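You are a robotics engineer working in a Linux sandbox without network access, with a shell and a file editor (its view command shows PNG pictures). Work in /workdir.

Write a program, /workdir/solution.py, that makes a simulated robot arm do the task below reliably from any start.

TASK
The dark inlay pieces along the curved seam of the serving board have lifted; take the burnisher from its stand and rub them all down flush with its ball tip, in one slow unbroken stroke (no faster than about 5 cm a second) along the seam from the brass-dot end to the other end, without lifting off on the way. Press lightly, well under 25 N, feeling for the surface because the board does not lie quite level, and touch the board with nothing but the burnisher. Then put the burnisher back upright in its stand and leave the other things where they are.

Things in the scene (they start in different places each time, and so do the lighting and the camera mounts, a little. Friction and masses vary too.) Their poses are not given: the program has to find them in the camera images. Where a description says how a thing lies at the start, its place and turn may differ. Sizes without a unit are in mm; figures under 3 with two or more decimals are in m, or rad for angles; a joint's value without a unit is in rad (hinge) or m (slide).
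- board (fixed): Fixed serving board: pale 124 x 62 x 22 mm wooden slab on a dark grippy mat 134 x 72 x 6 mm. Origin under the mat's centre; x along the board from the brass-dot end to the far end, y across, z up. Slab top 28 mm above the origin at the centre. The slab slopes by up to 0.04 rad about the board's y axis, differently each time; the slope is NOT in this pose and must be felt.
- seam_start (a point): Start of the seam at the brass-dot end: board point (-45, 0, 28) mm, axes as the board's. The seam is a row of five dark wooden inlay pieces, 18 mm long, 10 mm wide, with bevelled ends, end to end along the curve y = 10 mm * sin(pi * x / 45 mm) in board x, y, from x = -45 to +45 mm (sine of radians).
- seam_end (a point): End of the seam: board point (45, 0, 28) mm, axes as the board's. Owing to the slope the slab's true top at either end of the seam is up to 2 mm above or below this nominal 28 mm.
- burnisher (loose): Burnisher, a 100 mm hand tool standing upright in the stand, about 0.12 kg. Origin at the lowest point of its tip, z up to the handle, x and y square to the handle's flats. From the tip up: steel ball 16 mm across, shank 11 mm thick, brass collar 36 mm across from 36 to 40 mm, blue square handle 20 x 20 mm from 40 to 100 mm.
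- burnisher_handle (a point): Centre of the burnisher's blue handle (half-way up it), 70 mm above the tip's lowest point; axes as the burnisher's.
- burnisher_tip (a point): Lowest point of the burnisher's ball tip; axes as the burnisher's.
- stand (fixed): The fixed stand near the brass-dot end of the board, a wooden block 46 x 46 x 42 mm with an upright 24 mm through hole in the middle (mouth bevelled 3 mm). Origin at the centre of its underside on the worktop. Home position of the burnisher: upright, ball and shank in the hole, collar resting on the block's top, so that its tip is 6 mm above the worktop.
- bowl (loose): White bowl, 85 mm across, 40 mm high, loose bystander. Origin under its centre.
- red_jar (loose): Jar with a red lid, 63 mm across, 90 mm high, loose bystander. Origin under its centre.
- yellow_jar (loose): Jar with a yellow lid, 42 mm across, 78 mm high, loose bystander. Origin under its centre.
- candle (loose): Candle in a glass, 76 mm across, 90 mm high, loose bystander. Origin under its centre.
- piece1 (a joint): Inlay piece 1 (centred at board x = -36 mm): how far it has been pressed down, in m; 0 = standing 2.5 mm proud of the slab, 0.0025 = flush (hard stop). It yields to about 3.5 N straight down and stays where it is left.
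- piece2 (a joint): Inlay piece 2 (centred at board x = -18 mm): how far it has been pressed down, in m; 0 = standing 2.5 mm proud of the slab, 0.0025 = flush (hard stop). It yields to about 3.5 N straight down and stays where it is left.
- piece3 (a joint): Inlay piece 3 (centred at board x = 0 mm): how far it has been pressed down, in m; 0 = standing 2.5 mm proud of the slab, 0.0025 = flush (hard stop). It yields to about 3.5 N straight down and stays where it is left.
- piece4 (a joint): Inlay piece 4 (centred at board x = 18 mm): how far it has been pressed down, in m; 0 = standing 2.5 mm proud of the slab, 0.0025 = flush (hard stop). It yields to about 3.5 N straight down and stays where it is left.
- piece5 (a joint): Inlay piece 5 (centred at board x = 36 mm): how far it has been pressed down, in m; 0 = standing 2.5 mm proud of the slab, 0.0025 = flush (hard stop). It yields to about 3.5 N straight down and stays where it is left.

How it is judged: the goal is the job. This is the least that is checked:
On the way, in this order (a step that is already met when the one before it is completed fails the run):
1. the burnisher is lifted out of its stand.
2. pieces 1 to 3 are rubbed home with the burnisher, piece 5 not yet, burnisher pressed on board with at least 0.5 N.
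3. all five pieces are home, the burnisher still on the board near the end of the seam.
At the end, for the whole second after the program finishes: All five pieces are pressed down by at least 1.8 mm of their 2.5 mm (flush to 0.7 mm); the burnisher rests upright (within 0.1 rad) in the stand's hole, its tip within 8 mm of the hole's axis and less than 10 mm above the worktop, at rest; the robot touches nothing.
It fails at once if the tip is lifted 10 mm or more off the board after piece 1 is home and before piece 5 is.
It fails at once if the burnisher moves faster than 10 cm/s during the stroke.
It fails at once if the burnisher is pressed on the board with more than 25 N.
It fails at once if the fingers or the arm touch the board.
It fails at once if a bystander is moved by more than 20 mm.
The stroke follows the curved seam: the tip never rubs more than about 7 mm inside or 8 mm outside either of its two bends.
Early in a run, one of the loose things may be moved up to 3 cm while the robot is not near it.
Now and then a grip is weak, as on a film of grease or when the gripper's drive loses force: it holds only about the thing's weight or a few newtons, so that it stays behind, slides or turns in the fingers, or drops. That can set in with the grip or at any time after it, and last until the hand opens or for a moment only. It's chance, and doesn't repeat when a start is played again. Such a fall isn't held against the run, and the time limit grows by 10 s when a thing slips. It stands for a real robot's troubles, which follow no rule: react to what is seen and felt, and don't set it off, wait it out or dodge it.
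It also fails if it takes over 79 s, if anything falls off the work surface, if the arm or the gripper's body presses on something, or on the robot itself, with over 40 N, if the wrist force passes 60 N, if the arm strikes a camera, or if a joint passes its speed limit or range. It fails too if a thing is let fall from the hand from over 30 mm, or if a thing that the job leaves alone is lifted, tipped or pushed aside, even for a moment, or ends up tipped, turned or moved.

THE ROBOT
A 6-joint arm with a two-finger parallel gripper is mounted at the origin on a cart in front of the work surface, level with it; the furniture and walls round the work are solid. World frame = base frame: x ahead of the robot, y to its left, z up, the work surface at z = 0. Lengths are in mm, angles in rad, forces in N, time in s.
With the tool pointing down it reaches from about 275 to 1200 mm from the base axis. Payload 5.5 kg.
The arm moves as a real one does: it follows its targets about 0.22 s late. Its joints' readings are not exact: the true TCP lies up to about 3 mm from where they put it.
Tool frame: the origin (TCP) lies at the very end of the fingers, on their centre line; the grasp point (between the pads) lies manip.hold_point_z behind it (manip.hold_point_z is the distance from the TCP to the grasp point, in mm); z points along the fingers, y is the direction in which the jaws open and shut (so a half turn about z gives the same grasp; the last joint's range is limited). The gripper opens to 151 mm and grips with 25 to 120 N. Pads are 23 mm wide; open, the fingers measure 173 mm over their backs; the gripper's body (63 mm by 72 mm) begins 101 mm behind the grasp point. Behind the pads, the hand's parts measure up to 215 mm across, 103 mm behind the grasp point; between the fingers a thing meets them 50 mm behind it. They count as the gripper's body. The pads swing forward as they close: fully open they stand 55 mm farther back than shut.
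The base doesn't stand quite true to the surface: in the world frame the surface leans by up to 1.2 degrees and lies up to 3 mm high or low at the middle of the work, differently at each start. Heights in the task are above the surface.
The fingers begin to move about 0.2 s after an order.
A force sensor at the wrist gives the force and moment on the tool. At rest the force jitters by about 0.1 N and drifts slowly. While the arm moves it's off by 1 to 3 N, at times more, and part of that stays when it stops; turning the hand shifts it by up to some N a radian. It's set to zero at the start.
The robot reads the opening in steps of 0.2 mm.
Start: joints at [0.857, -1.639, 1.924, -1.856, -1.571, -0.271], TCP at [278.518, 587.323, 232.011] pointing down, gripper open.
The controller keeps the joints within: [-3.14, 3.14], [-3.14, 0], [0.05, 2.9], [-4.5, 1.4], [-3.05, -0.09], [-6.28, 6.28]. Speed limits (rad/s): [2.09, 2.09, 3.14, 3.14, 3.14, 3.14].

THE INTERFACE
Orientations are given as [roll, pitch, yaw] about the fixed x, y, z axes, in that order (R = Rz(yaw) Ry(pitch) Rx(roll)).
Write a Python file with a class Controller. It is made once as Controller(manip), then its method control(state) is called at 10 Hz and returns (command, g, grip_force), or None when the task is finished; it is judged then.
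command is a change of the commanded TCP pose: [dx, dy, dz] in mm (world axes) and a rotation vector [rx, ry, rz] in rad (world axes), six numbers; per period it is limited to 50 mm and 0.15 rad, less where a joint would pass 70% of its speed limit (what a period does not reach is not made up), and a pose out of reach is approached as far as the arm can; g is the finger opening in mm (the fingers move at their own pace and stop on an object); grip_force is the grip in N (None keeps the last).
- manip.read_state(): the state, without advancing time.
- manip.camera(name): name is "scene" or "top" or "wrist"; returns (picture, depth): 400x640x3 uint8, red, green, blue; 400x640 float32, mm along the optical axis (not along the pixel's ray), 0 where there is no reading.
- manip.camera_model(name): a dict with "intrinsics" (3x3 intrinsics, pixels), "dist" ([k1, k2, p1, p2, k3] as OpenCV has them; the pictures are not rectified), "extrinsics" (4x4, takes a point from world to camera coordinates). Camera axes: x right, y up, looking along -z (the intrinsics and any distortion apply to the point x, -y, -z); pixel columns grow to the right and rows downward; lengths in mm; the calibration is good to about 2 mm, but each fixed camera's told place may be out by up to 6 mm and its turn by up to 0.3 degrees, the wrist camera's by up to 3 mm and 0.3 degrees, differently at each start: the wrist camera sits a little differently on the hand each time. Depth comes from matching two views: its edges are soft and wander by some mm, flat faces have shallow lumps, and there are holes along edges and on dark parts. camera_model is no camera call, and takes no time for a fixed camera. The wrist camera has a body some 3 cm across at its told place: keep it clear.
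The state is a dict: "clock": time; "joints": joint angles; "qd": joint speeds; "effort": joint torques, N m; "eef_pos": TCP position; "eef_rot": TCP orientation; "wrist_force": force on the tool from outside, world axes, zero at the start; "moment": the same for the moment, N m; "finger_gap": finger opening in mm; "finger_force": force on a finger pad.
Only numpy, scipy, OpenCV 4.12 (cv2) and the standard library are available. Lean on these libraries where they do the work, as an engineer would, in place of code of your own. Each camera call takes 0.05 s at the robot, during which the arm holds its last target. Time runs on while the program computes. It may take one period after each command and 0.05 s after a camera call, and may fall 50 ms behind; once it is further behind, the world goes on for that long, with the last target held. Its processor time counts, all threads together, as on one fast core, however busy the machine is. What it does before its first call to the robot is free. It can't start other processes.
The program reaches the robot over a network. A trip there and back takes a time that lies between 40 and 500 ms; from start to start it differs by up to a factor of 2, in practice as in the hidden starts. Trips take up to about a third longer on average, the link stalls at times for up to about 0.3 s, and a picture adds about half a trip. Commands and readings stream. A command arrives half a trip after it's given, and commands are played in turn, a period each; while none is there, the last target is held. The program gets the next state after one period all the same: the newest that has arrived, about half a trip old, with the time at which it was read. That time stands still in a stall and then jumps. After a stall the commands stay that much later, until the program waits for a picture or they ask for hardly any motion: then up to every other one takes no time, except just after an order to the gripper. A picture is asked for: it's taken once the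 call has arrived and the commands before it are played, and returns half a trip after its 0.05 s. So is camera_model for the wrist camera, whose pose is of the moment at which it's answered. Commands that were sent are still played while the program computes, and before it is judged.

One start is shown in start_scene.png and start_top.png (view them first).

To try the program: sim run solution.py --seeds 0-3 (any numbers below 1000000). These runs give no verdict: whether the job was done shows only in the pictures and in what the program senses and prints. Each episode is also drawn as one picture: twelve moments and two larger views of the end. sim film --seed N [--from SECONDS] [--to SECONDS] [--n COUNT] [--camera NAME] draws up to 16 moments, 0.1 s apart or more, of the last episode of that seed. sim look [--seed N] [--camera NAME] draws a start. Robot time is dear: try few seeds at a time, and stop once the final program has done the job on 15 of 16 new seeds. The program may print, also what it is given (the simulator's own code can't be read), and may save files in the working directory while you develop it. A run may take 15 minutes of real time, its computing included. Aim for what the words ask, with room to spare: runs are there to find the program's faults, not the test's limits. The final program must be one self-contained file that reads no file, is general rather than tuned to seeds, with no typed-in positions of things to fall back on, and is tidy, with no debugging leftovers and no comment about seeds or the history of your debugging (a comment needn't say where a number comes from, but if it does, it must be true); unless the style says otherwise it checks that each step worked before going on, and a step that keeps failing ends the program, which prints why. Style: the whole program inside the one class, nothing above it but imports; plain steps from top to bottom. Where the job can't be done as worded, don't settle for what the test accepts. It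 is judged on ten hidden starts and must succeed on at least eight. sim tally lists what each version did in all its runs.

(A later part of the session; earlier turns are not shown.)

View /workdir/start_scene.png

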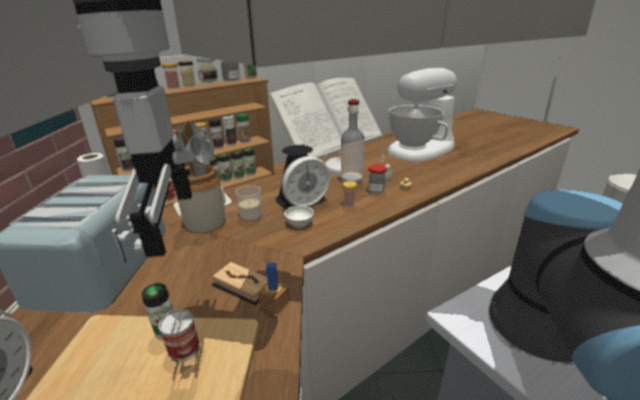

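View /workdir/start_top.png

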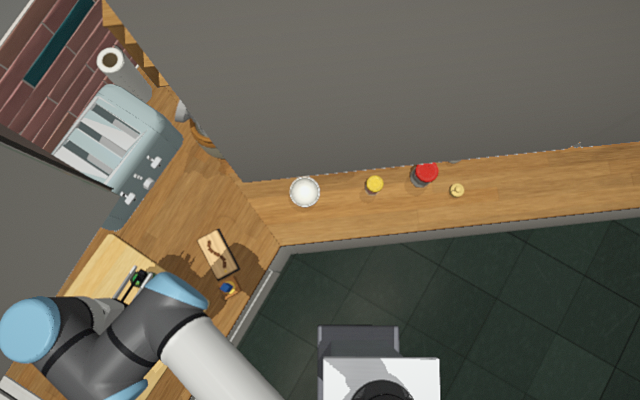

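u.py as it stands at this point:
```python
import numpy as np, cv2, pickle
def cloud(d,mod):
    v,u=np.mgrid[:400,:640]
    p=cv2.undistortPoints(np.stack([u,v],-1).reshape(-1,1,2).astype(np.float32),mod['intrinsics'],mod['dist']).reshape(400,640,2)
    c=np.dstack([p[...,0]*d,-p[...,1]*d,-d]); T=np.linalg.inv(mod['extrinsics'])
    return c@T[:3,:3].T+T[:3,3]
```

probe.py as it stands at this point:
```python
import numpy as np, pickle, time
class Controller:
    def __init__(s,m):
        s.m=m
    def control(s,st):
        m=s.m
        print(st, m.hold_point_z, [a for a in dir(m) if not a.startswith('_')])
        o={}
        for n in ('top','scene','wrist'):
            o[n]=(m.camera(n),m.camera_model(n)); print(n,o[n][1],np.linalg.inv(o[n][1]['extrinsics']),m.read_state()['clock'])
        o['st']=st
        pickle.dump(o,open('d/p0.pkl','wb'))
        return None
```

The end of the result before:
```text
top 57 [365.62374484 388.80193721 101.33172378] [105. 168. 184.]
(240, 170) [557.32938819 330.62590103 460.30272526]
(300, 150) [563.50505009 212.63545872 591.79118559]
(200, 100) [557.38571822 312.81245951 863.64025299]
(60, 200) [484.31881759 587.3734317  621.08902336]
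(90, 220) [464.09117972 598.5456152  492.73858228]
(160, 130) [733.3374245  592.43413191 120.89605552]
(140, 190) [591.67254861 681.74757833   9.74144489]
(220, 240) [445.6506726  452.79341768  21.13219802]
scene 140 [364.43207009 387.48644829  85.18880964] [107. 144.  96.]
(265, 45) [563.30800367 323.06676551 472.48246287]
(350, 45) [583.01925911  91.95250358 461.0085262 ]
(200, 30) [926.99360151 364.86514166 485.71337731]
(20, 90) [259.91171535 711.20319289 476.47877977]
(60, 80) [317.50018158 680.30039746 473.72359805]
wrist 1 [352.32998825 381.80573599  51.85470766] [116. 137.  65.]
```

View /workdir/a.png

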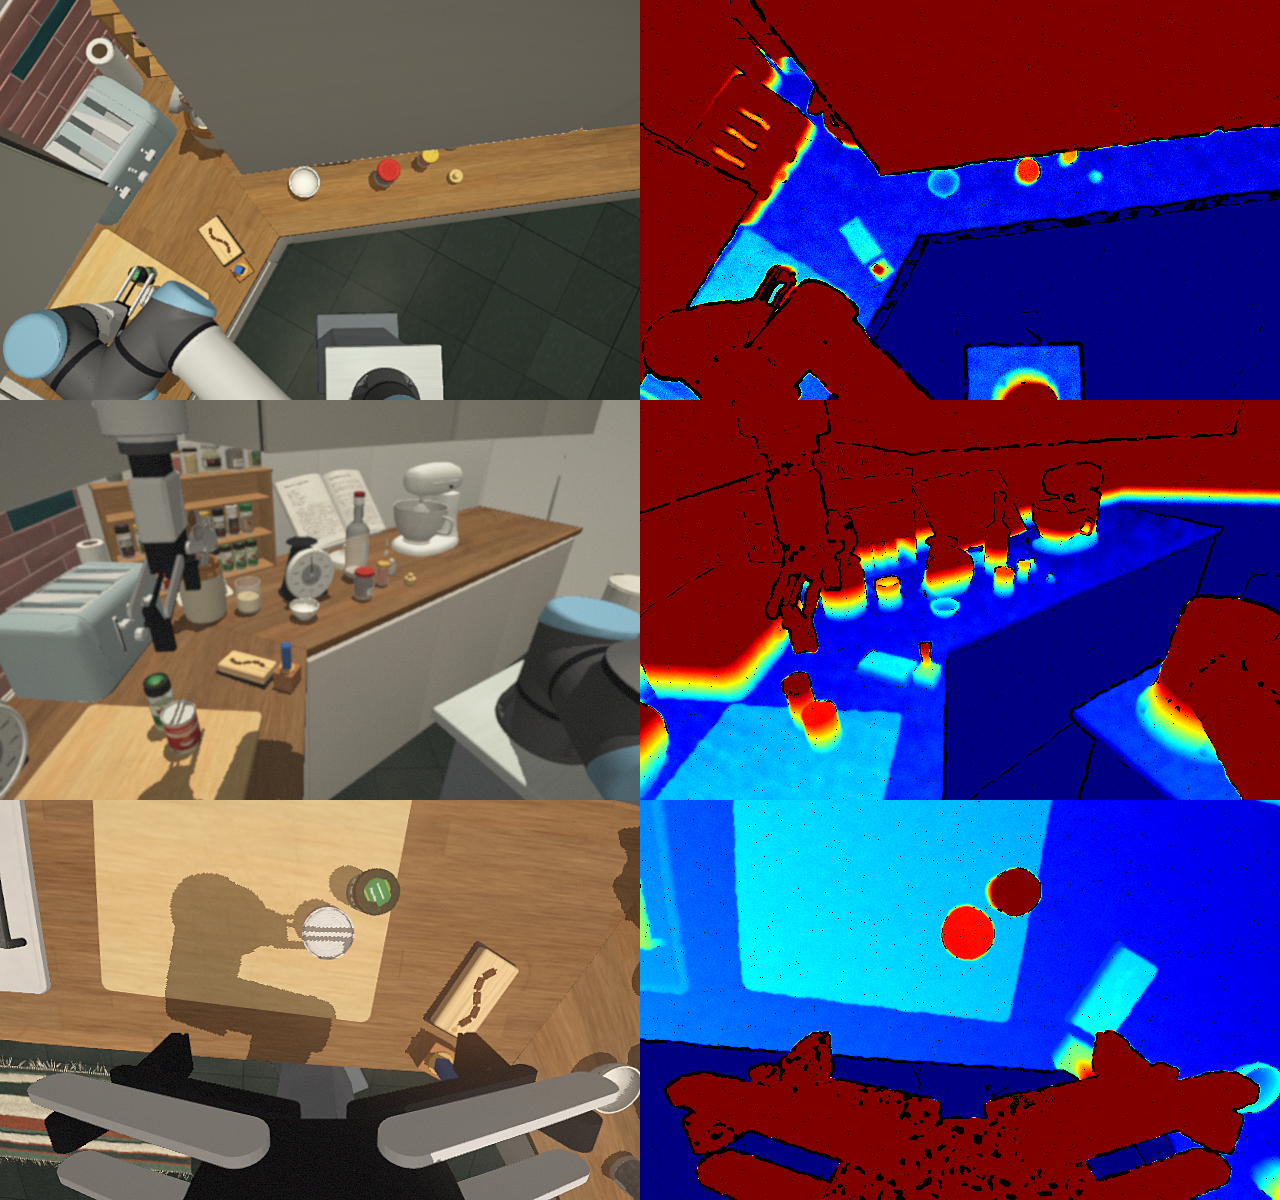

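```bash
cd /workdir; cat >> u.py <<'E'
def fk(q,d=(180.7,0,0,174.15,119.85,116.55),a=(0,-612.7,-571.55,0,0,0)):
    al=(np.pi/2,0,0,np.pi/2,-np.pi/2,0);T=np.diag([-1.,-1,1,1]);o=[]
    for i in range(6):
        c,s,ca,sa=np.cos(q[i]),np.sin(q[i]),np.cos(al[i]),np.sin(al[i])
        T=T@np.array([[c,-s*ca,s*sa,a[i]*c],[s,c*ca,-c*sa,a[i]*s],[0,sa,ca,d[i]],[0,0,0,1]]);o.append(T[:3,3])
    return np.array(o)
E
python3 -c "
from u import *
o=pickle.load(open('d/p0.pkl','rb'))
print(fk(o['st']['joints']).round())
out=[]
for lo,hi in ((-20,300),(300,900)):
  C=np.zeros((900,900,3),np.uint8)
  for n in ('scene','top','wrist'):
    (im,d),mod=o[n];P=cloud(d,mod);k=(d>0)&(P[...,2]>lo)&(P[...,2]<hi);P=P[k];c=im[k][:,::-1]
    if lo>0:c=cv2.applyColorMap(((P[:,2]-300)/600*255).astype(np.uint8)[:,None],cv2.COLORMAP_JET)[:,0]
    for p,cc in zip(P,c): cv2.circle(C,(int(900-p[1]),int(900-p[0])),1,tuple(map(int,cc)),-1)
  C[::100]=128;C[:,::100]=128
  out.append(C)
cv2.imwrite('a.png',np.hstack(out))
"
```

View /workdir/a.png

```text
[[  0.   0. 181.]
 [-27. -31. 792.]
 [332. 383. 631.]
 [200. 497. 631.]
 [279. 588. 631.]
 [279. 588. 514.]]
```

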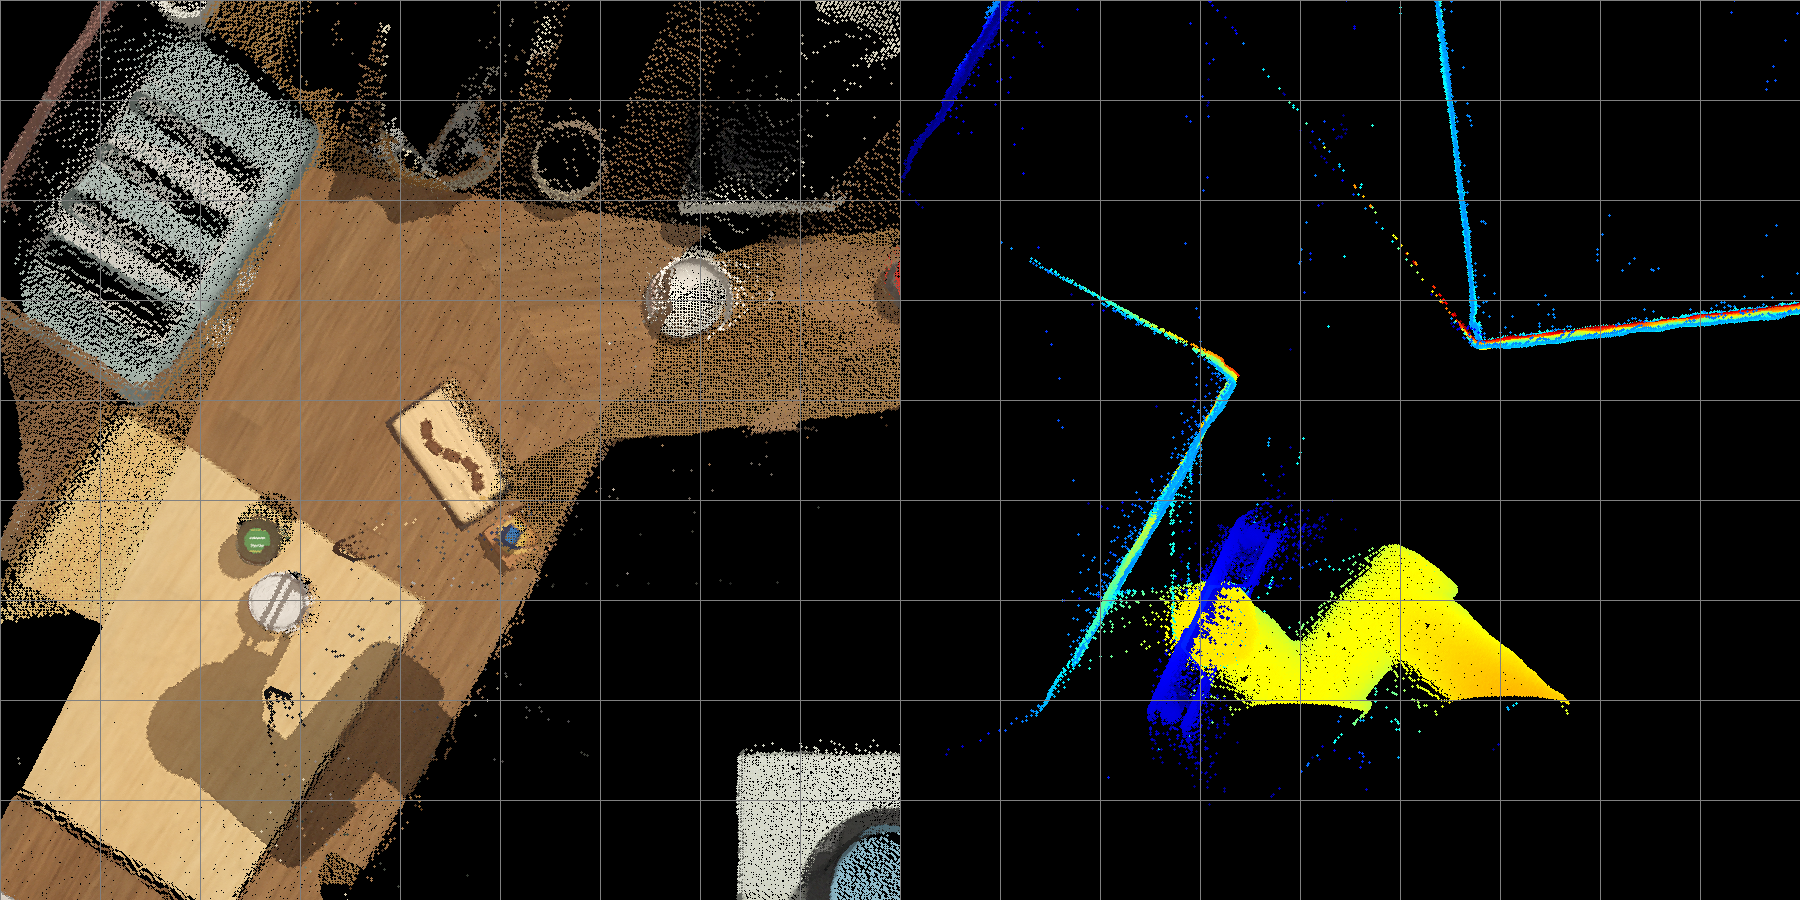

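```bash
cd /workdir; cat > probe.py <<'E'
import numpy as np, pickle, cv2
from scipy.spatial.transform import Rotation as R
def cloud(d,mod):
    v,u=np.mgrid[:400,:640]
    p=cv2.undistortPoints(np.stack([u,v],-1).reshape(-1,1,2).astype(np.float32),mod['intrinsics'],mod['dist']).reshape(400,640,2)
    c=np.dstack([p[...,0]*d,-p[...,1]*d,-d]); T=np.linalg.inv(mod['extrinsics'])
    return c@T[:3,:3].T+T[:3,3]
class Controller:
    def __init__(s,m):
        s.m=m; s.g=s.run()
    def control(s,st):
        s.st=st; return next(s.g,None)
    def go(s,p,y,g,n):
        d=np.r_[p-s.p,0,0,y-s.y]; s.p=np.array(p);s.y=y
        w=np.diff((1-np.cos(np.linspace(0,np.pi,n+1)))/2)
        for k in w: yield d*k,g,60
        for k in range(8):
            yield np.zeros(6),g,60
            if k%2: print(round(s.st['clock'],2),(s.st['eef_pos']-s.p).round(2),s.st['wrist_force'].round(1),s.st['finger_gap'])
    def run(s):
        m=s.m;o={}
        o['top']=(m.camera('top'),m.camera_model('top'))
        (im,d),mod=o['top'];P=cloud(d,mod)
        hsv=cv2.cvtColor(im,cv2.COLOR_RGB2HSV); b=(hsv[...,0]>100)&(hsv[...,0]<125)&(hsv[...,1]>130)&(d>0)&(P[...,2]<130)&(P[...,2]>60)
        h=np.median(P[b],0)
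        r=np.hypot(*(P[...,:2]-h[:2]).transpose(2,0,1))
        k=(r>40)&(r<170)&(P[...,2]>17)&(P[...,2]<40)&(d>0)
        n,l,stt,_=cv2.connectedComponentsWithStats(cv2.morphologyEx(k.astype(np.uint8),cv2.MORPH_OPEN,np.ones((3,3))))
        rs=[cv2.minAreaRect(P[l==i][:,:2].astype(np.float32)) for i in range(1,n)]
        c=min(rs,key=lambda r:abs(max(r[1])-124)+abs(min(r[1])-62));print(h,c);c=np.array(c[0])
        a=np.arctan2(*(c-h[:2])[::-1])
        s.p=s.st['eef_pos'].copy();s.y=s.st['eef_rot'][2]
        yield from s.go(np.r_[h[:2],135],a+np.pi/2,70,22)
        o['w1']=(m.camera('wrist'),m.camera_model('wrist'),s.st)
        yield from s.go(np.r_[(h[:2]+c)/2,135],a+np.pi/2,70,8)
        o['w2']=(m.camera('wrist'),m.camera_model('wrist'),s.st)
        pickle.dump(o,open('d/q%d_%d.pkl'%tuple(h[:2]),'wb'))
E
sim run probe.py --seeds 2-5; python3 -c "
from u import *;import glob
r=[]
for f in sorted(glob.glob('d/q*')):
    o=pickle.load(open(f,'rb')); r.append(np.hstack([cv2.resize(o[k][0][0][90:290,150:500,::-1],None,fx=2.4,fy=2.4,interpolation=cv2.INTER_CUBIC) for k in ('w1','w2')]))
cv2.imwrite('a.png',np.vstack(r))"
```

View /workdir/a.png

```text
seed 2: ran (6.87 s, 0.05 s of it while the program computed)
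  peaks (forces smoothed over 0.04 s; joint_speed as a share of its limit): {'wrist_N': 0.54, 'joint_speed': 0.31}
  printed:
    [430.7575779  351.09022849  96.19815446] ((524.279541015625, 397.2381896972656), (128.27496337890625, 66.99687957763672), 18.30933952331543)
    2.67 [-2.31  3.67  1.47] [-0.2 -0.1 -0.3] 70.08
    2.88 [-0.41  0.64  0.26] [-0.2  0.2 -0.1] 70.08
    3.07 [-0.08  0.13  0.05] [ 0.   0.1 -0.1] 70.08
    3.26 [-0.01  0.03  0.01] [ 0.1  0.  -0.1] 70.08
    4.58 [-4.58 -2.31  0.12] [0.5 0.6 0.1] 70.08
    4.73 [-1.25 -0.65  0.01] [0.4 0.  0.3] 70.08
    4.97 [-0.15 -0.07  0.01] [-0.  -0.1 -0.1] 70.08
    5.17 [-0.02 -0.01 -0.  ] [ 0.   0.1 -0.1] 70.08
seed 3: ran (6.9 s, 0.05 s of it while the program computed)
  peaks (forces smoothed over 0.04 s; joint_speed as a share of its limit): {'wrist_N': 0.51, 'joint_speed': 0.33}
  printed:
    [416.42158476 369.99041232  93.18697316] ((504.5689392089844, 429.45599365234375), (124.34061431884766, 61.03129959106445), 32.3069953918457)
    2.6 [-2.87  4.63  2.03] [ 0.1 -0.2 -0.8] 70.08
    2.81 [-0.53  0.84  0.36] [-0.  -0.2 -0.2] 70.08
    3.01 [-0.08  0.14  0.07] [-0.2 -0.2 -0.3] 70.08
    3.21 [-0.01  0.02  0.02] [-0.2 -0.1 -0.3] 70.08
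    4.58 [-5.49 -3.78  0.16] [0.1 0.4 0.1] 70.08
    4.76 [-1.25 -0.89 -0.  ] [-0.2  0.2 -0.4] 70.08
    4.96 [-0.23 -0.17 -0.01] [-0.3 -0.  -0.2] 70.08
    5.17 [-0.03 -0.02 -0.  ] [-0.3 -0.1 -0.3] 70.08
seed 4: ran (6.72 s, 0.05 s of it while the program computed)
  peaks (forces smoothed over 0.04 s; joint_speed as a share of its limit): {'wrist_N': 0.65, 'joint_speed': 0.22}
  printed:
    [364.61242374 441.3684239   98.28494558] ((462.81085205078125, 471.36541748046875), (122.00814056396484, 59.14220428466797), 16.449386596679688)
    2.58 [-1.42  2.4   1.57] [ 0.5 -0.3 -0.1] 70.08
    2.78 [-0.28  0.45  0.29] [ 0.1 -0.   0.1] 70.08
    2.98 [-0.04  0.08  0.05] [ 0.3  0.1 -0. ] 70.08
    3.16 [-0.    0.01  0.02] [ 0.3 -0.1  0.1] 70.08
    4.47 [-10.29  -3.11   0.05] [ 0.1  0.1 -0.2] 70.08
    4.67 [-2.8  -0.86  0.02] [ 0.7  0.2 -0.2] 70.08
    4.88 [-0.48 -0.15 -0.01] [0.5 0.  0.3] 70.08
    5.07 [-0.09 -0.03  0.01] [ 0.2  0.1 -0.1] 70.08
seed 5: ran (6.77 s, 0.05 s of it while the program computed)
  peaks (forces smoothed over 0.04 s; joint_speed as a share of its limit): {'wrist_N': 0.48, 'joint_speed': 0.29}
  printed:
    [409.06589994 401.05950992  98.6089586 ] ((501.0202941894531, 449.9293212890625), (126.02891540527344, 61.90072250366211), 25.430452346801758)
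    2.58 [-4.82  7.01  3.6 ] [ 0.5 -0.5  0.4] 70.08
    2.79 [-1.03  1.46  0.74] [ 0.2 -0.4  0.1] 70.08
    3.0 [-0.17  0.24  0.12] [ 0.1 -0.4 -0. ] 70.08
    3.19 [-0.03  0.04  0.02] [-0.1 -0.3  0. ] 70.08
    4.5 [-5.8  -3.12  0.12] [ 0.2  0.2 -0.1] 70.08
    4.72 [-0.99 -0.54  0.01] [ 0.  -0.1  0.1] 70.08
    4.92 [-0.17 -0.1  -0.  ] [-0.1 -0.3 -0.1] 70.08
    5.11 [-0.03 -0.03 -0.  ] [-0.1 -0.2  0.1] 70.08
seed 2 drawn, picture: /workdir/pics/film_5_2.png
seed 3 drawn, picture: /workdir/pics/film_5_3.png
seed 4 drawn, picture: /workdir/pics/film_5_4.png
seed 5 drawn, picture: /workdir/pics/film_5_5.png
4 run
```

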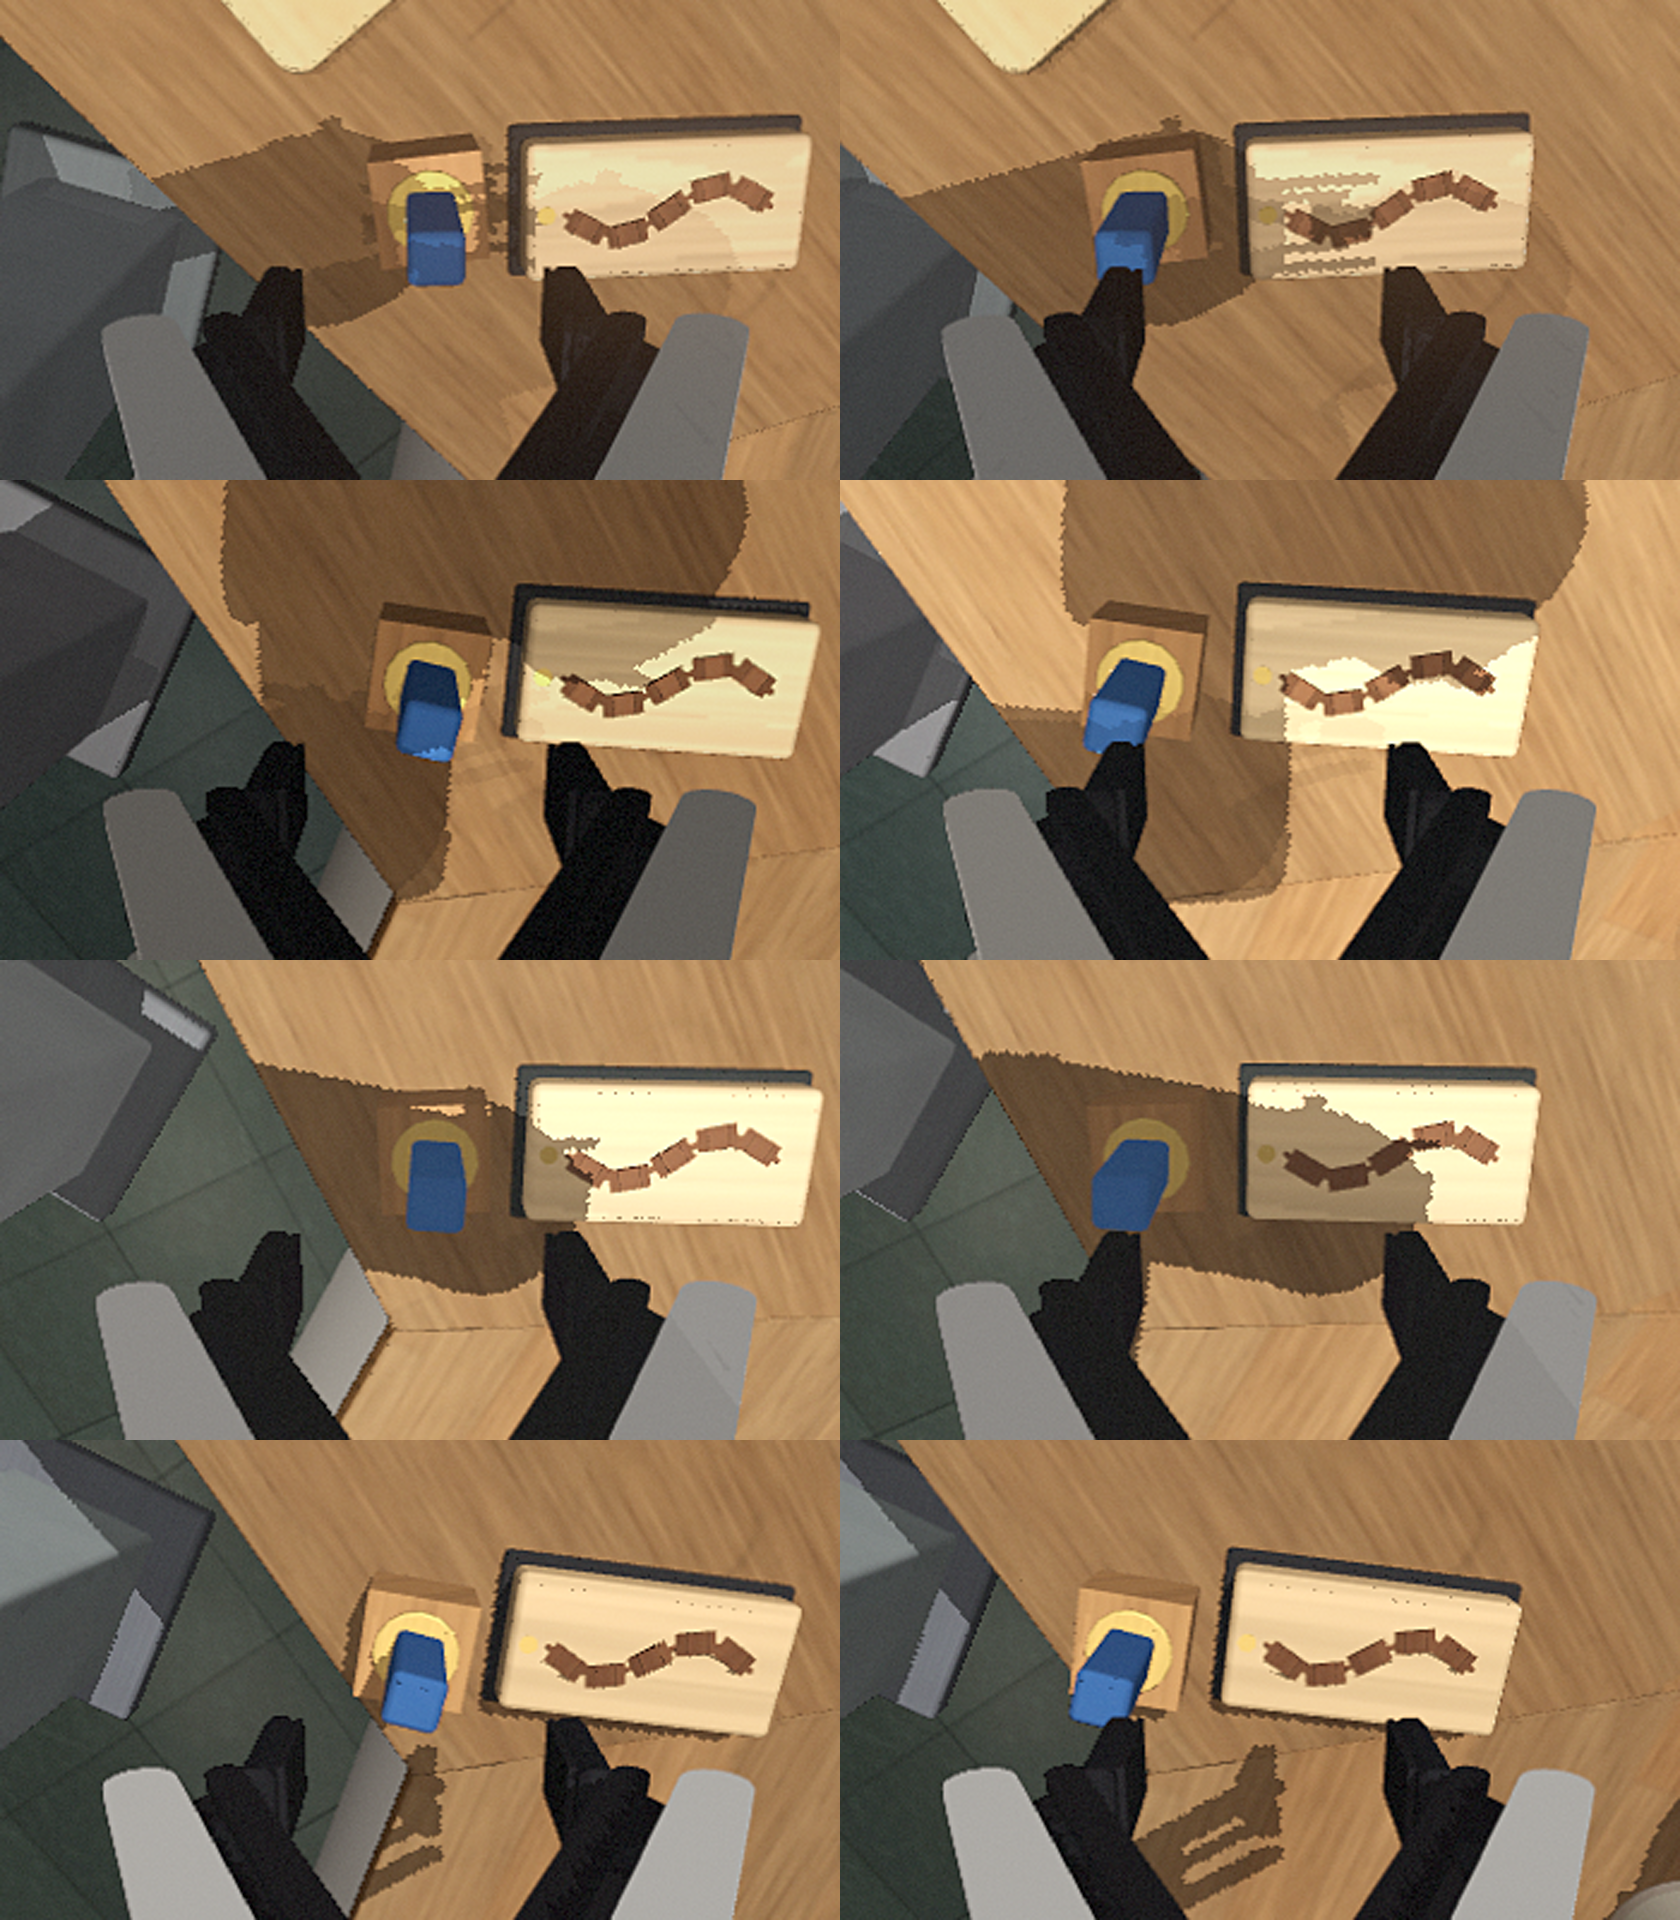

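```bash
cd /workdir; cat > t1.py <<'E'
from u import *;import glob,time
from scipy.optimize import least_squares
from scipy.spatial.transform import Rotation as R
def proj(P,mod):
    E=mod['extrinsics'];c=(P@E[:3,:3].T+E[:3,3])*[1,-1,-1]
    return cv2.projectPoints(c,np.zeros(3),np.zeros(3),mod['intrinsics'],mod['dist'])[0][:,0]
def plane(P):
    c=P.mean(0);A=np.c_[P[:,:2]-c[:2],np.ones(len(P))]
    r=least_squares(lambda w:A@w-P[:,2],[0,0,c[2]],loss='soft_l1',f_scale=.5);return r.x,c,r.fun.std()
rows=[]
for f in sorted(glob.glob('d/q*')):
  o=pickle.load(open(f,'rb'))
  for k in ('w1','w2'):
    (im,d),mod,st=o[k];P=cloud(d,mod);r,g,b=im.astype(float).transpose(2,0,1)
    blue=(b>1.5*r+8)&(b>1.2*g)
    n,l,s,_=cv2.connectedComponentsWithStats(cv2.morphologyEx(blue.astype(np.uint8),cv2.MORPH_OPEN,np.ones((3,3))));m=l==1+s[1:,4].argmax()
    Q=P[m&(d>0)];top=Q[Q[:,2]>np.percentile(Q[:,2],85)-3];h=np.median(top,0)
    a=np.linspace(0,2*np.pi,72,endpoint=False);D=np.c_[np.cos(a),np.sin(a)]
    sup=(np.argwhere(m)[:,::-1]@D.T).max(0)
    V=np.array([[x,y,z] for x in(-8,8) for y in(-8,8) for z in(-2,-58)])
    y0=st['eef_rot'][2]
    fit=least_squares(lambda w:(proj(R.from_euler('z',w[2]).apply(V)+[w[0],w[1],h[2]],mod)@D.T).max(0)+w[3]-sup,[h[0],h[1],y0,2])
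    rr=np.linalg.norm(P[...,:2]-h[:2],axis=2)
    sl=(abs(P[...,2]-(h[2]-78))<9)&(rr>30)&(rr<185)&(d>0)
    sl=cv2.morphologyEx(cv2.medianBlur(sl.astype(np.uint8),5),cv2.MORPH_OPEN,np.ones((9,9)))
    n,l,s,_=cv2.connectedComponentsWithStats(sl);sl=(l==1+s[1:,4].argmax())
    inner=cv2.erode(sl.astype(np.uint8),np.ones((11,11)))>0
    dark=inner&(g<0.75*r)
    bare=inner&(cv2.dilate(dark.astype(np.uint8),np.ones((9,9)))==0)&(d>0)
    w,c,sd=plane(P[bare])
    hz=P[...,2]-((P[...,:2]-c[:2])@w[:2]+w[2])
    C=np.linalg.inv(mod['extrinsics'])[:3,3];ray=cloud(np.ones_like(d),mod)[dark]-C
    nn=np.r_[-w[:2],1];S=C+ray*(((np.r_[c[:2],w[2]+1.5]-C)@nn)/(ray@nn))[:,None]
    def res(p):
        q=R.from_euler('z',-p[2]).apply(S-[p[0],p[1],0]);ph=np.pi*q[:,0]/45
        return (q[:,1]-10*np.sin(ph))/np.hypot(1,.7*np.cos(ph))
    sf=least_squares(res,[*S.mean(0)[:2],y0-np.pi/2])
    tb=(abs(P[...,2]-(h[2]-106))<7)&(rr<170)&(d>0)&(r>60)
    print(f,k,'h',h.round(1),fit.x.round(2),fit.fun.std().round(2),'\n   slab',w.round(3),sd.round(2),'proud',np.median(hz[dark&(d>0)]).round(2),'seam',sf.x.round(3),S.mean(0).round(1),sf.fun.std().round(2),len(S),np.round(cv2.minAreaRect(P[sl&(d>0)][:,:2].astype(np.float32))[0],1),'table',plane(P[tb])[0].round(3))
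    if k=='w1':
        v=im[...,::-1].copy();v[dark]=(0,0,255);v[m]=(255,255,0)
        z=cv2.applyColorMap(np.clip(hz*30+100,0,255).astype(np.uint8),cv2.COLORMAP_JET)
        z2=cv2.applyColorMap(np.clip(P[...,2]*2.2,0,255).astype(np.uint8),cv2.COLORMAP_JET);z2[d==0]=0
        rows.append(np.hstack([cv2.resize(x[120:230,280:500],None,fx=2.8,fy=2.8,interpolation=0) for x in (v,z,z2)]))
cv2.imwrite('a.png',np.vstack(rows))
E
python3 t1.py
```

View /workdir/a.png

```text
/workdir/t1.py:37: RuntimeWarning: Mean of empty slice.
  sf=least_squares(res,[*S.mean(0)[:2],y0-np.pi/2])
numpy/_core/_methods.py:136: RuntimeWarning: invalid value encountered in divide
  ret = um.true_divide(
Traceback (most recent call last):
  File "/workdir/t1.py", line 37, in <module>
    sf=least_squares(res,[*S.mean(0)[:2],y0-np.pi/2])
ValueError: Initial guess is outside of provided bounds
```

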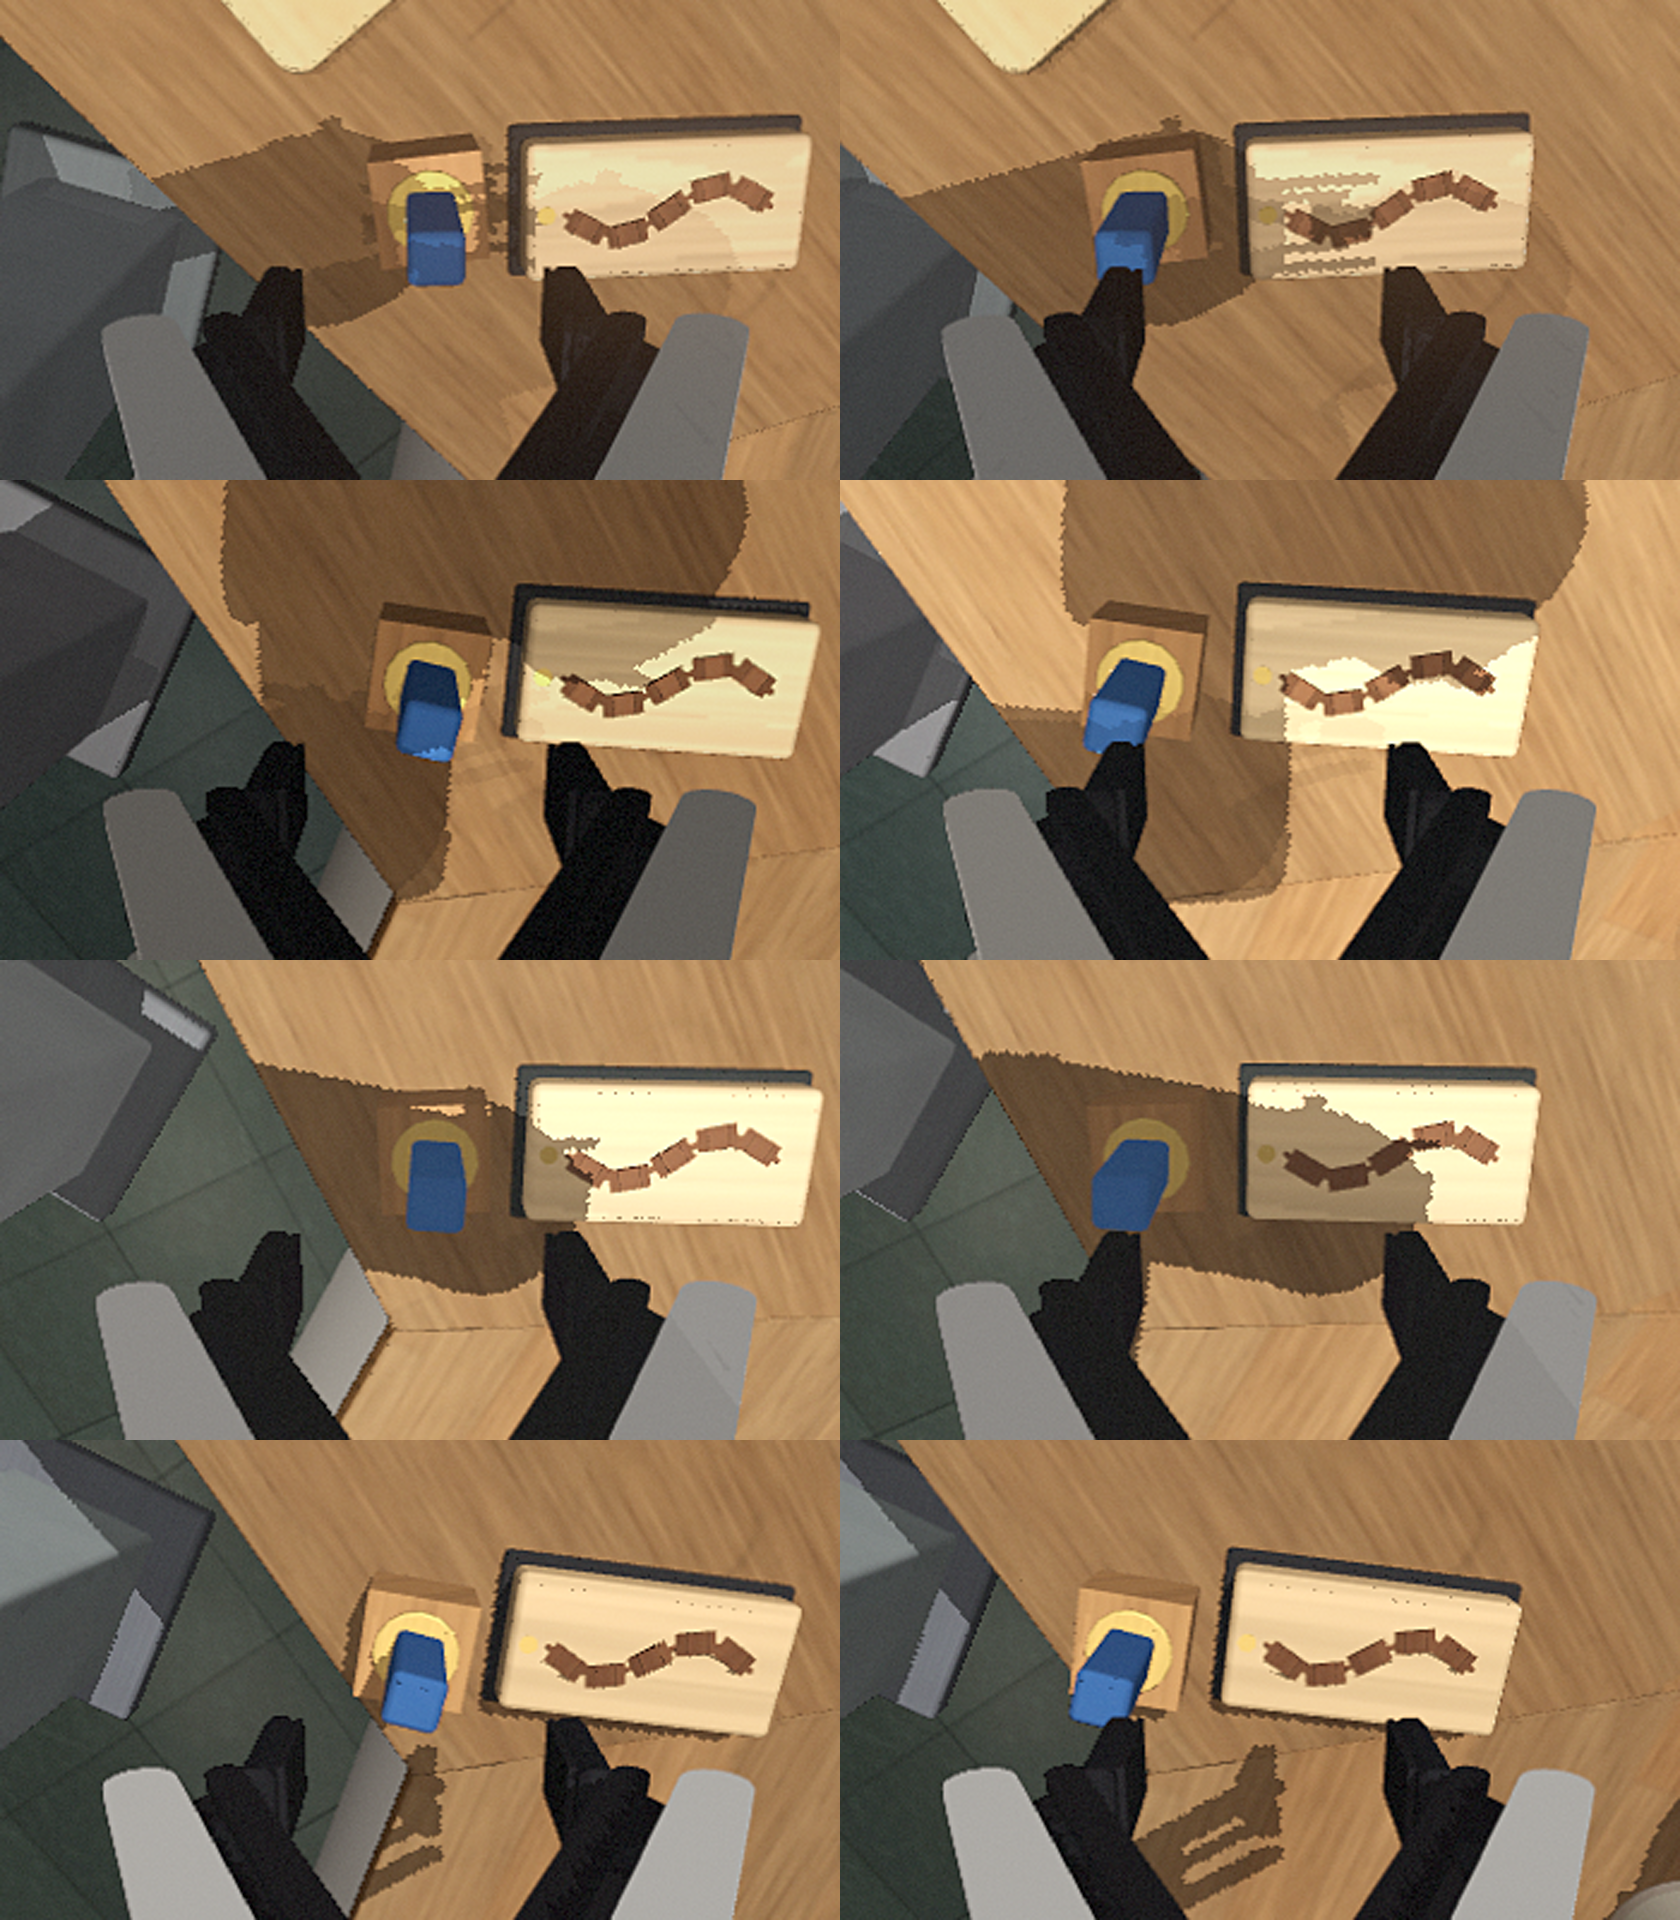

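```bash
cd /workdir; python3 - <<'E'
s=open('t1.py').read()
s=s.replace("sl=(l==1+s[1:,4].argmax())","sl=l==min(range(1,n),key=lambda i:abs(np.sort(cv2.minAreaRect(P[(l==i)&(d>0)][:,:2].astype(np.float32))[1])-[62,124]).sum())")
s=s.replace("    C=np.linalg","    print(h,sl.sum(),dark.sum())\n    C=np.linalg")
open('t1.py','w').write(s)
E
python3 t1.py
```

```text
[367.01727489 446.50940033 105.84116506] 6532 770
d/q364_441.pkl w1 h [367.  446.5 105.8] [370.48 439.12   1.82  -3.93] 2.97 
   slab [-2.6000e-02 -9.0000e-03  2.6331e+01] 0.74 proud 1.53 seam [4.67315e+02 4.71781e+02 3.41000e-01] [467.3 471.8  27.8] 2.77 770 [467.1 471.6] table [-0.016 -0.004  0.072]
[368.00547147 448.76692061 106.02633152] 6600 791
d/q364_441.pkl w2 h [368.  448.8 106. ] [366.6  441.26   1.95  -3.22] 2.82 
   slab [-2.8000e-02 -6.0000e-03  2.6383e+01] 0.73 proud 1.54 seam [4.67413e+02 4.72268e+02 3.40000e-01] [467.8 472.6  27.8] 2.79 791 [467.9 472. ] table [-0.016 -0.004 -0.053]
[407.53436354 407.90289227 105.36416671] 6904 776
d/q409_401.pkl w1 h [407.5 407.9 105.4] [408.5  406.81   1.86   1.07] 0.28 
   slab [2.7000e-02 3.2000e-02 2.7995e+01] 0.75 proud 1.69 seam [5.01561e+02 4.52286e+02 4.35000e-01] [501.6 452.3  29.5] 2.75 776 [503.4 453.6] table [-0.003  0.019  0.481]
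[406.9430334  410.38761922 105.23782402] 6863 774
d/q409_401.pkl w2 h [406.9 410.4 105.2] [407.17 408.08   1.97   0.43] 1.07 
   slab [ 0.028  0.032 27.903] 0.75 proud 1.78 seam [5.01233e+02 4.53027e+02 4.41000e-01] [502.1 453.9  29.4] 2.72 774 [503.4 452.7] table [-0.004  0.019  0.374]
[415.56986492 378.78559027 101.73871536] 6919 782
d/q416_369.pkl w1 h [415.6 378.8 101.7] [417.1  377.72   2.09   0.83] 0.46 
   slab [4.1000e-02 1.9000e-02 2.5671e+01] 0.75 proud 1.74 seam [503.716 434.348   0.585] [503.6 434.2  27.3] 2.77 782 [506.2 435.4] table [ 0.015  0.005 -3.576]
[416.11640809 379.82007889 101.87782146] 6859 790
d/q416_369.pkl w2 h [416.1 379.8 101.9] [416.58 378.31   2.13   0.96] 0.45 
   slab [4.2000e-02 2.0000e-02 2.5816e+01] 0.74 proud 1.69 seam [503.448 435.02    0.591] [503.9 435.6  27.4] 2.73 790 [506.4 435.4] table [ 0.015  0.005 -3.499]
[427.04219708 352.20775506 104.92919205] 6739 768
d/q430_351.pkl w1 h [427.  352.2 104.9] [427.82 350.83   1.76   0.93] 0.39 
   slab [-7.0000e-03  1.6000e-02  2.8139e+01] 0.75 proud 1.65 seam [5.21152e+02 3.90904e+02 3.45000e-01] [521.  390.9  29.6] 2.76 768 [523.1 391.1] table [0.002 0.017 0.247]
[427.35930269 353.48685512 104.81900827] 6669 781
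d/q430_351.pkl w2 h [427.4 353.5 104.8] [426.81 351.93   1.85   0.67] 0.82 
   slab [-9.0000e-03  1.5000e-02  2.7918e+01] 0.76 proud 1.65 seam [5.20983e+02 3.91590e+02 3.44000e-01] [521.3 391.8  29.3] 2.78 781 [521.9 392.2] table [ 0.002  0.017 -0.007]
```

View /workdir/a.png

```bash
cd /workdir; python3 -c "
from u import *;import glob
for f in sorted(glob.glob('d/q*')):
    im=pickle.load(open(f,'rb'))['w1'][0][0]; print(im[160:215:4,328].tolist())"
```

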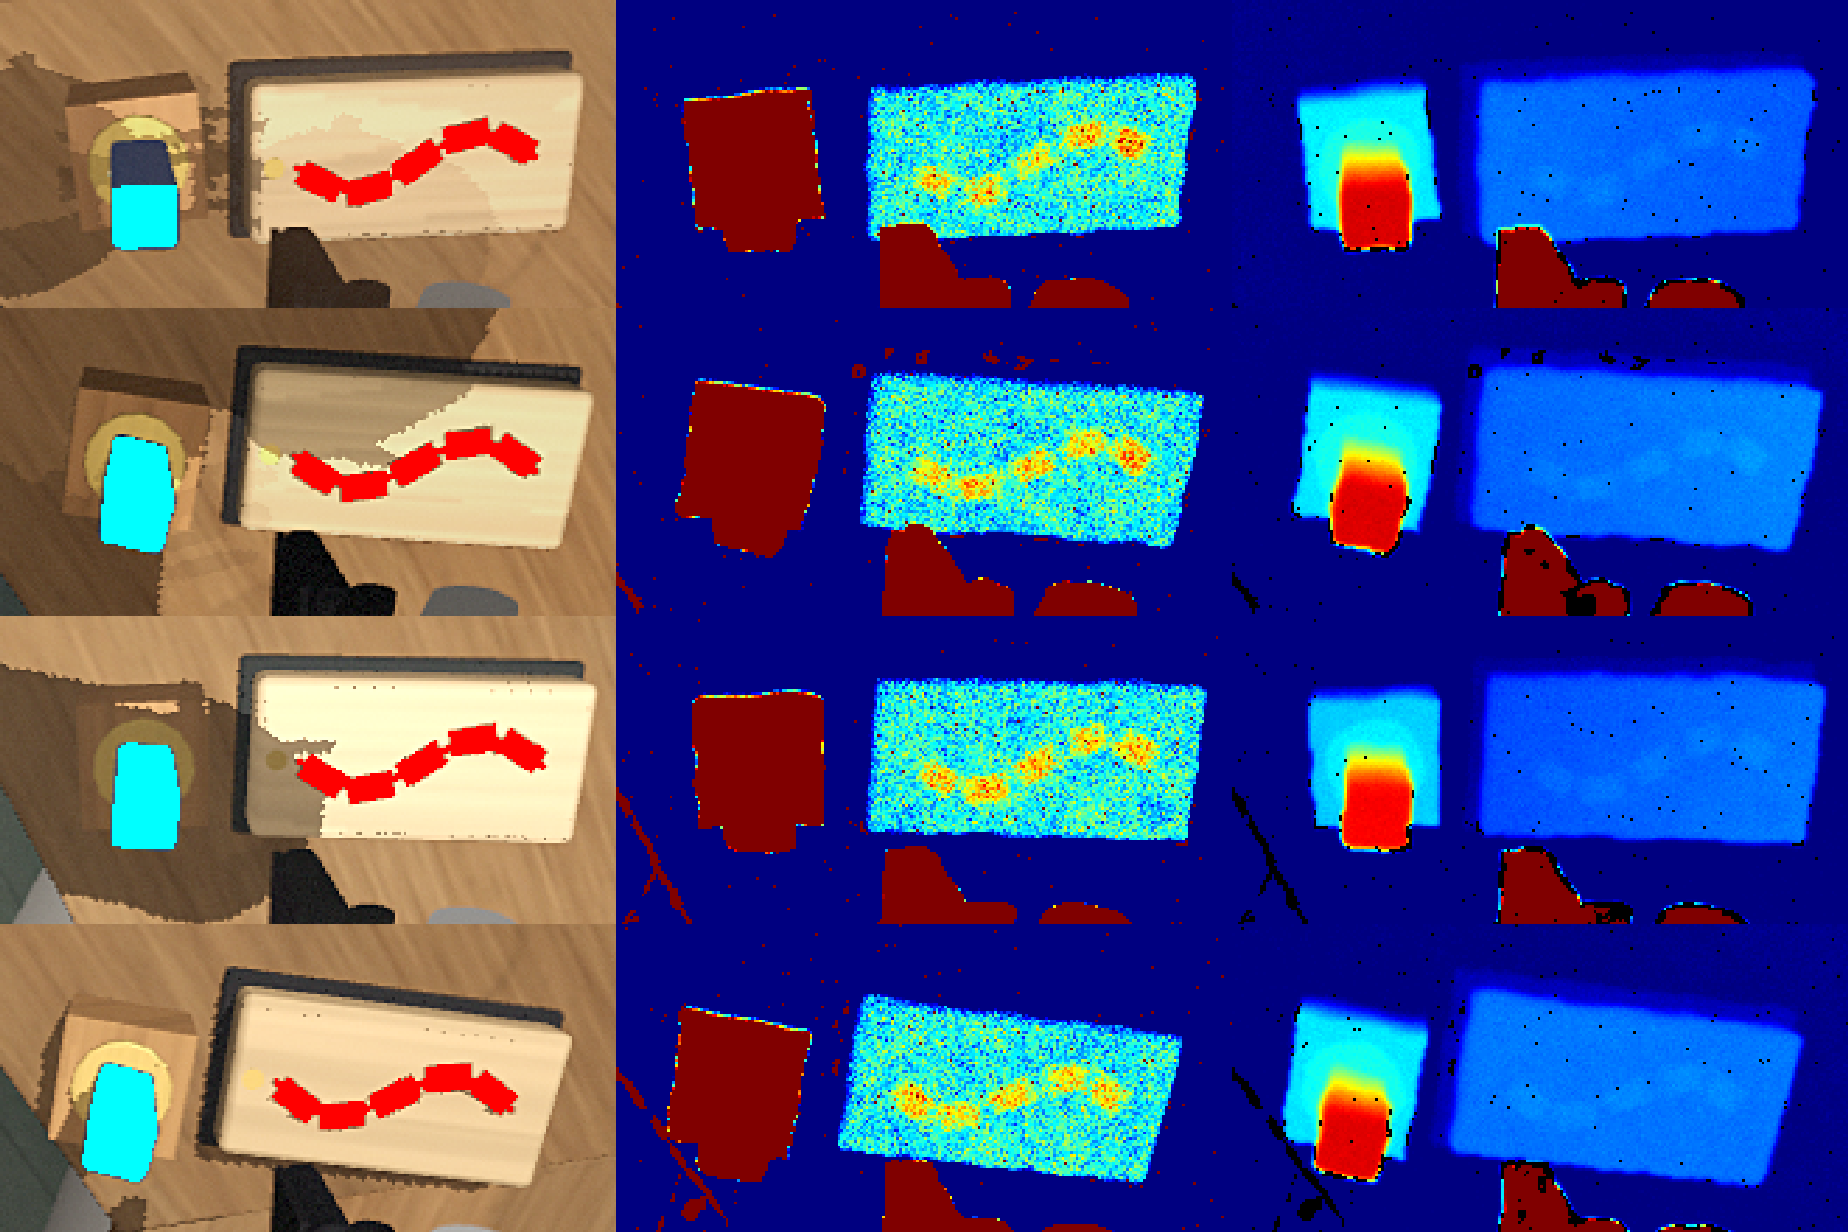

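```text
[[214, 159, 109], [234, 227, 134], [229, 216, 119], [53, 62, 83], [54, 60, 81], [56, 60, 82], [52, 57, 82], [62, 92, 139], [63, 83, 123], [61, 86, 126], [62, 84, 126], [56, 83, 122], [61, 71, 105], [155, 116, 77]]
[[194, 161, 84], [199, 165, 83], [25, 45, 71], [23, 42, 70], [28, 49, 77], [27, 40, 72], [46, 80, 128], [52, 91, 142], [53, 88, 142], [47, 88, 139], [50, 86, 136], [85, 147, 216], [91, 64, 41], [95, 66, 40]]
[[144, 119, 67], [149, 119, 63], [38, 65, 104], [42, 73, 109], [51, 77, 110], [47, 74, 112], [52, 80, 120], [49, 77, 117], [49, 79, 118], [45, 77, 117], [47, 80, 119], [101, 74, 49], [98, 72, 48], [102, 77, 54]]
[[202, 150, 98], [255, 218, 132], [251, 214, 126], [9, 54, 123], [48, 81, 126], [46, 78, 127], [45, 80, 127], [48, 80, 128], [73, 122, 187], [74, 122, 186], [73, 122, 183], [71, 119, 182], [71, 119, 182], [154, 118, 85]]
```

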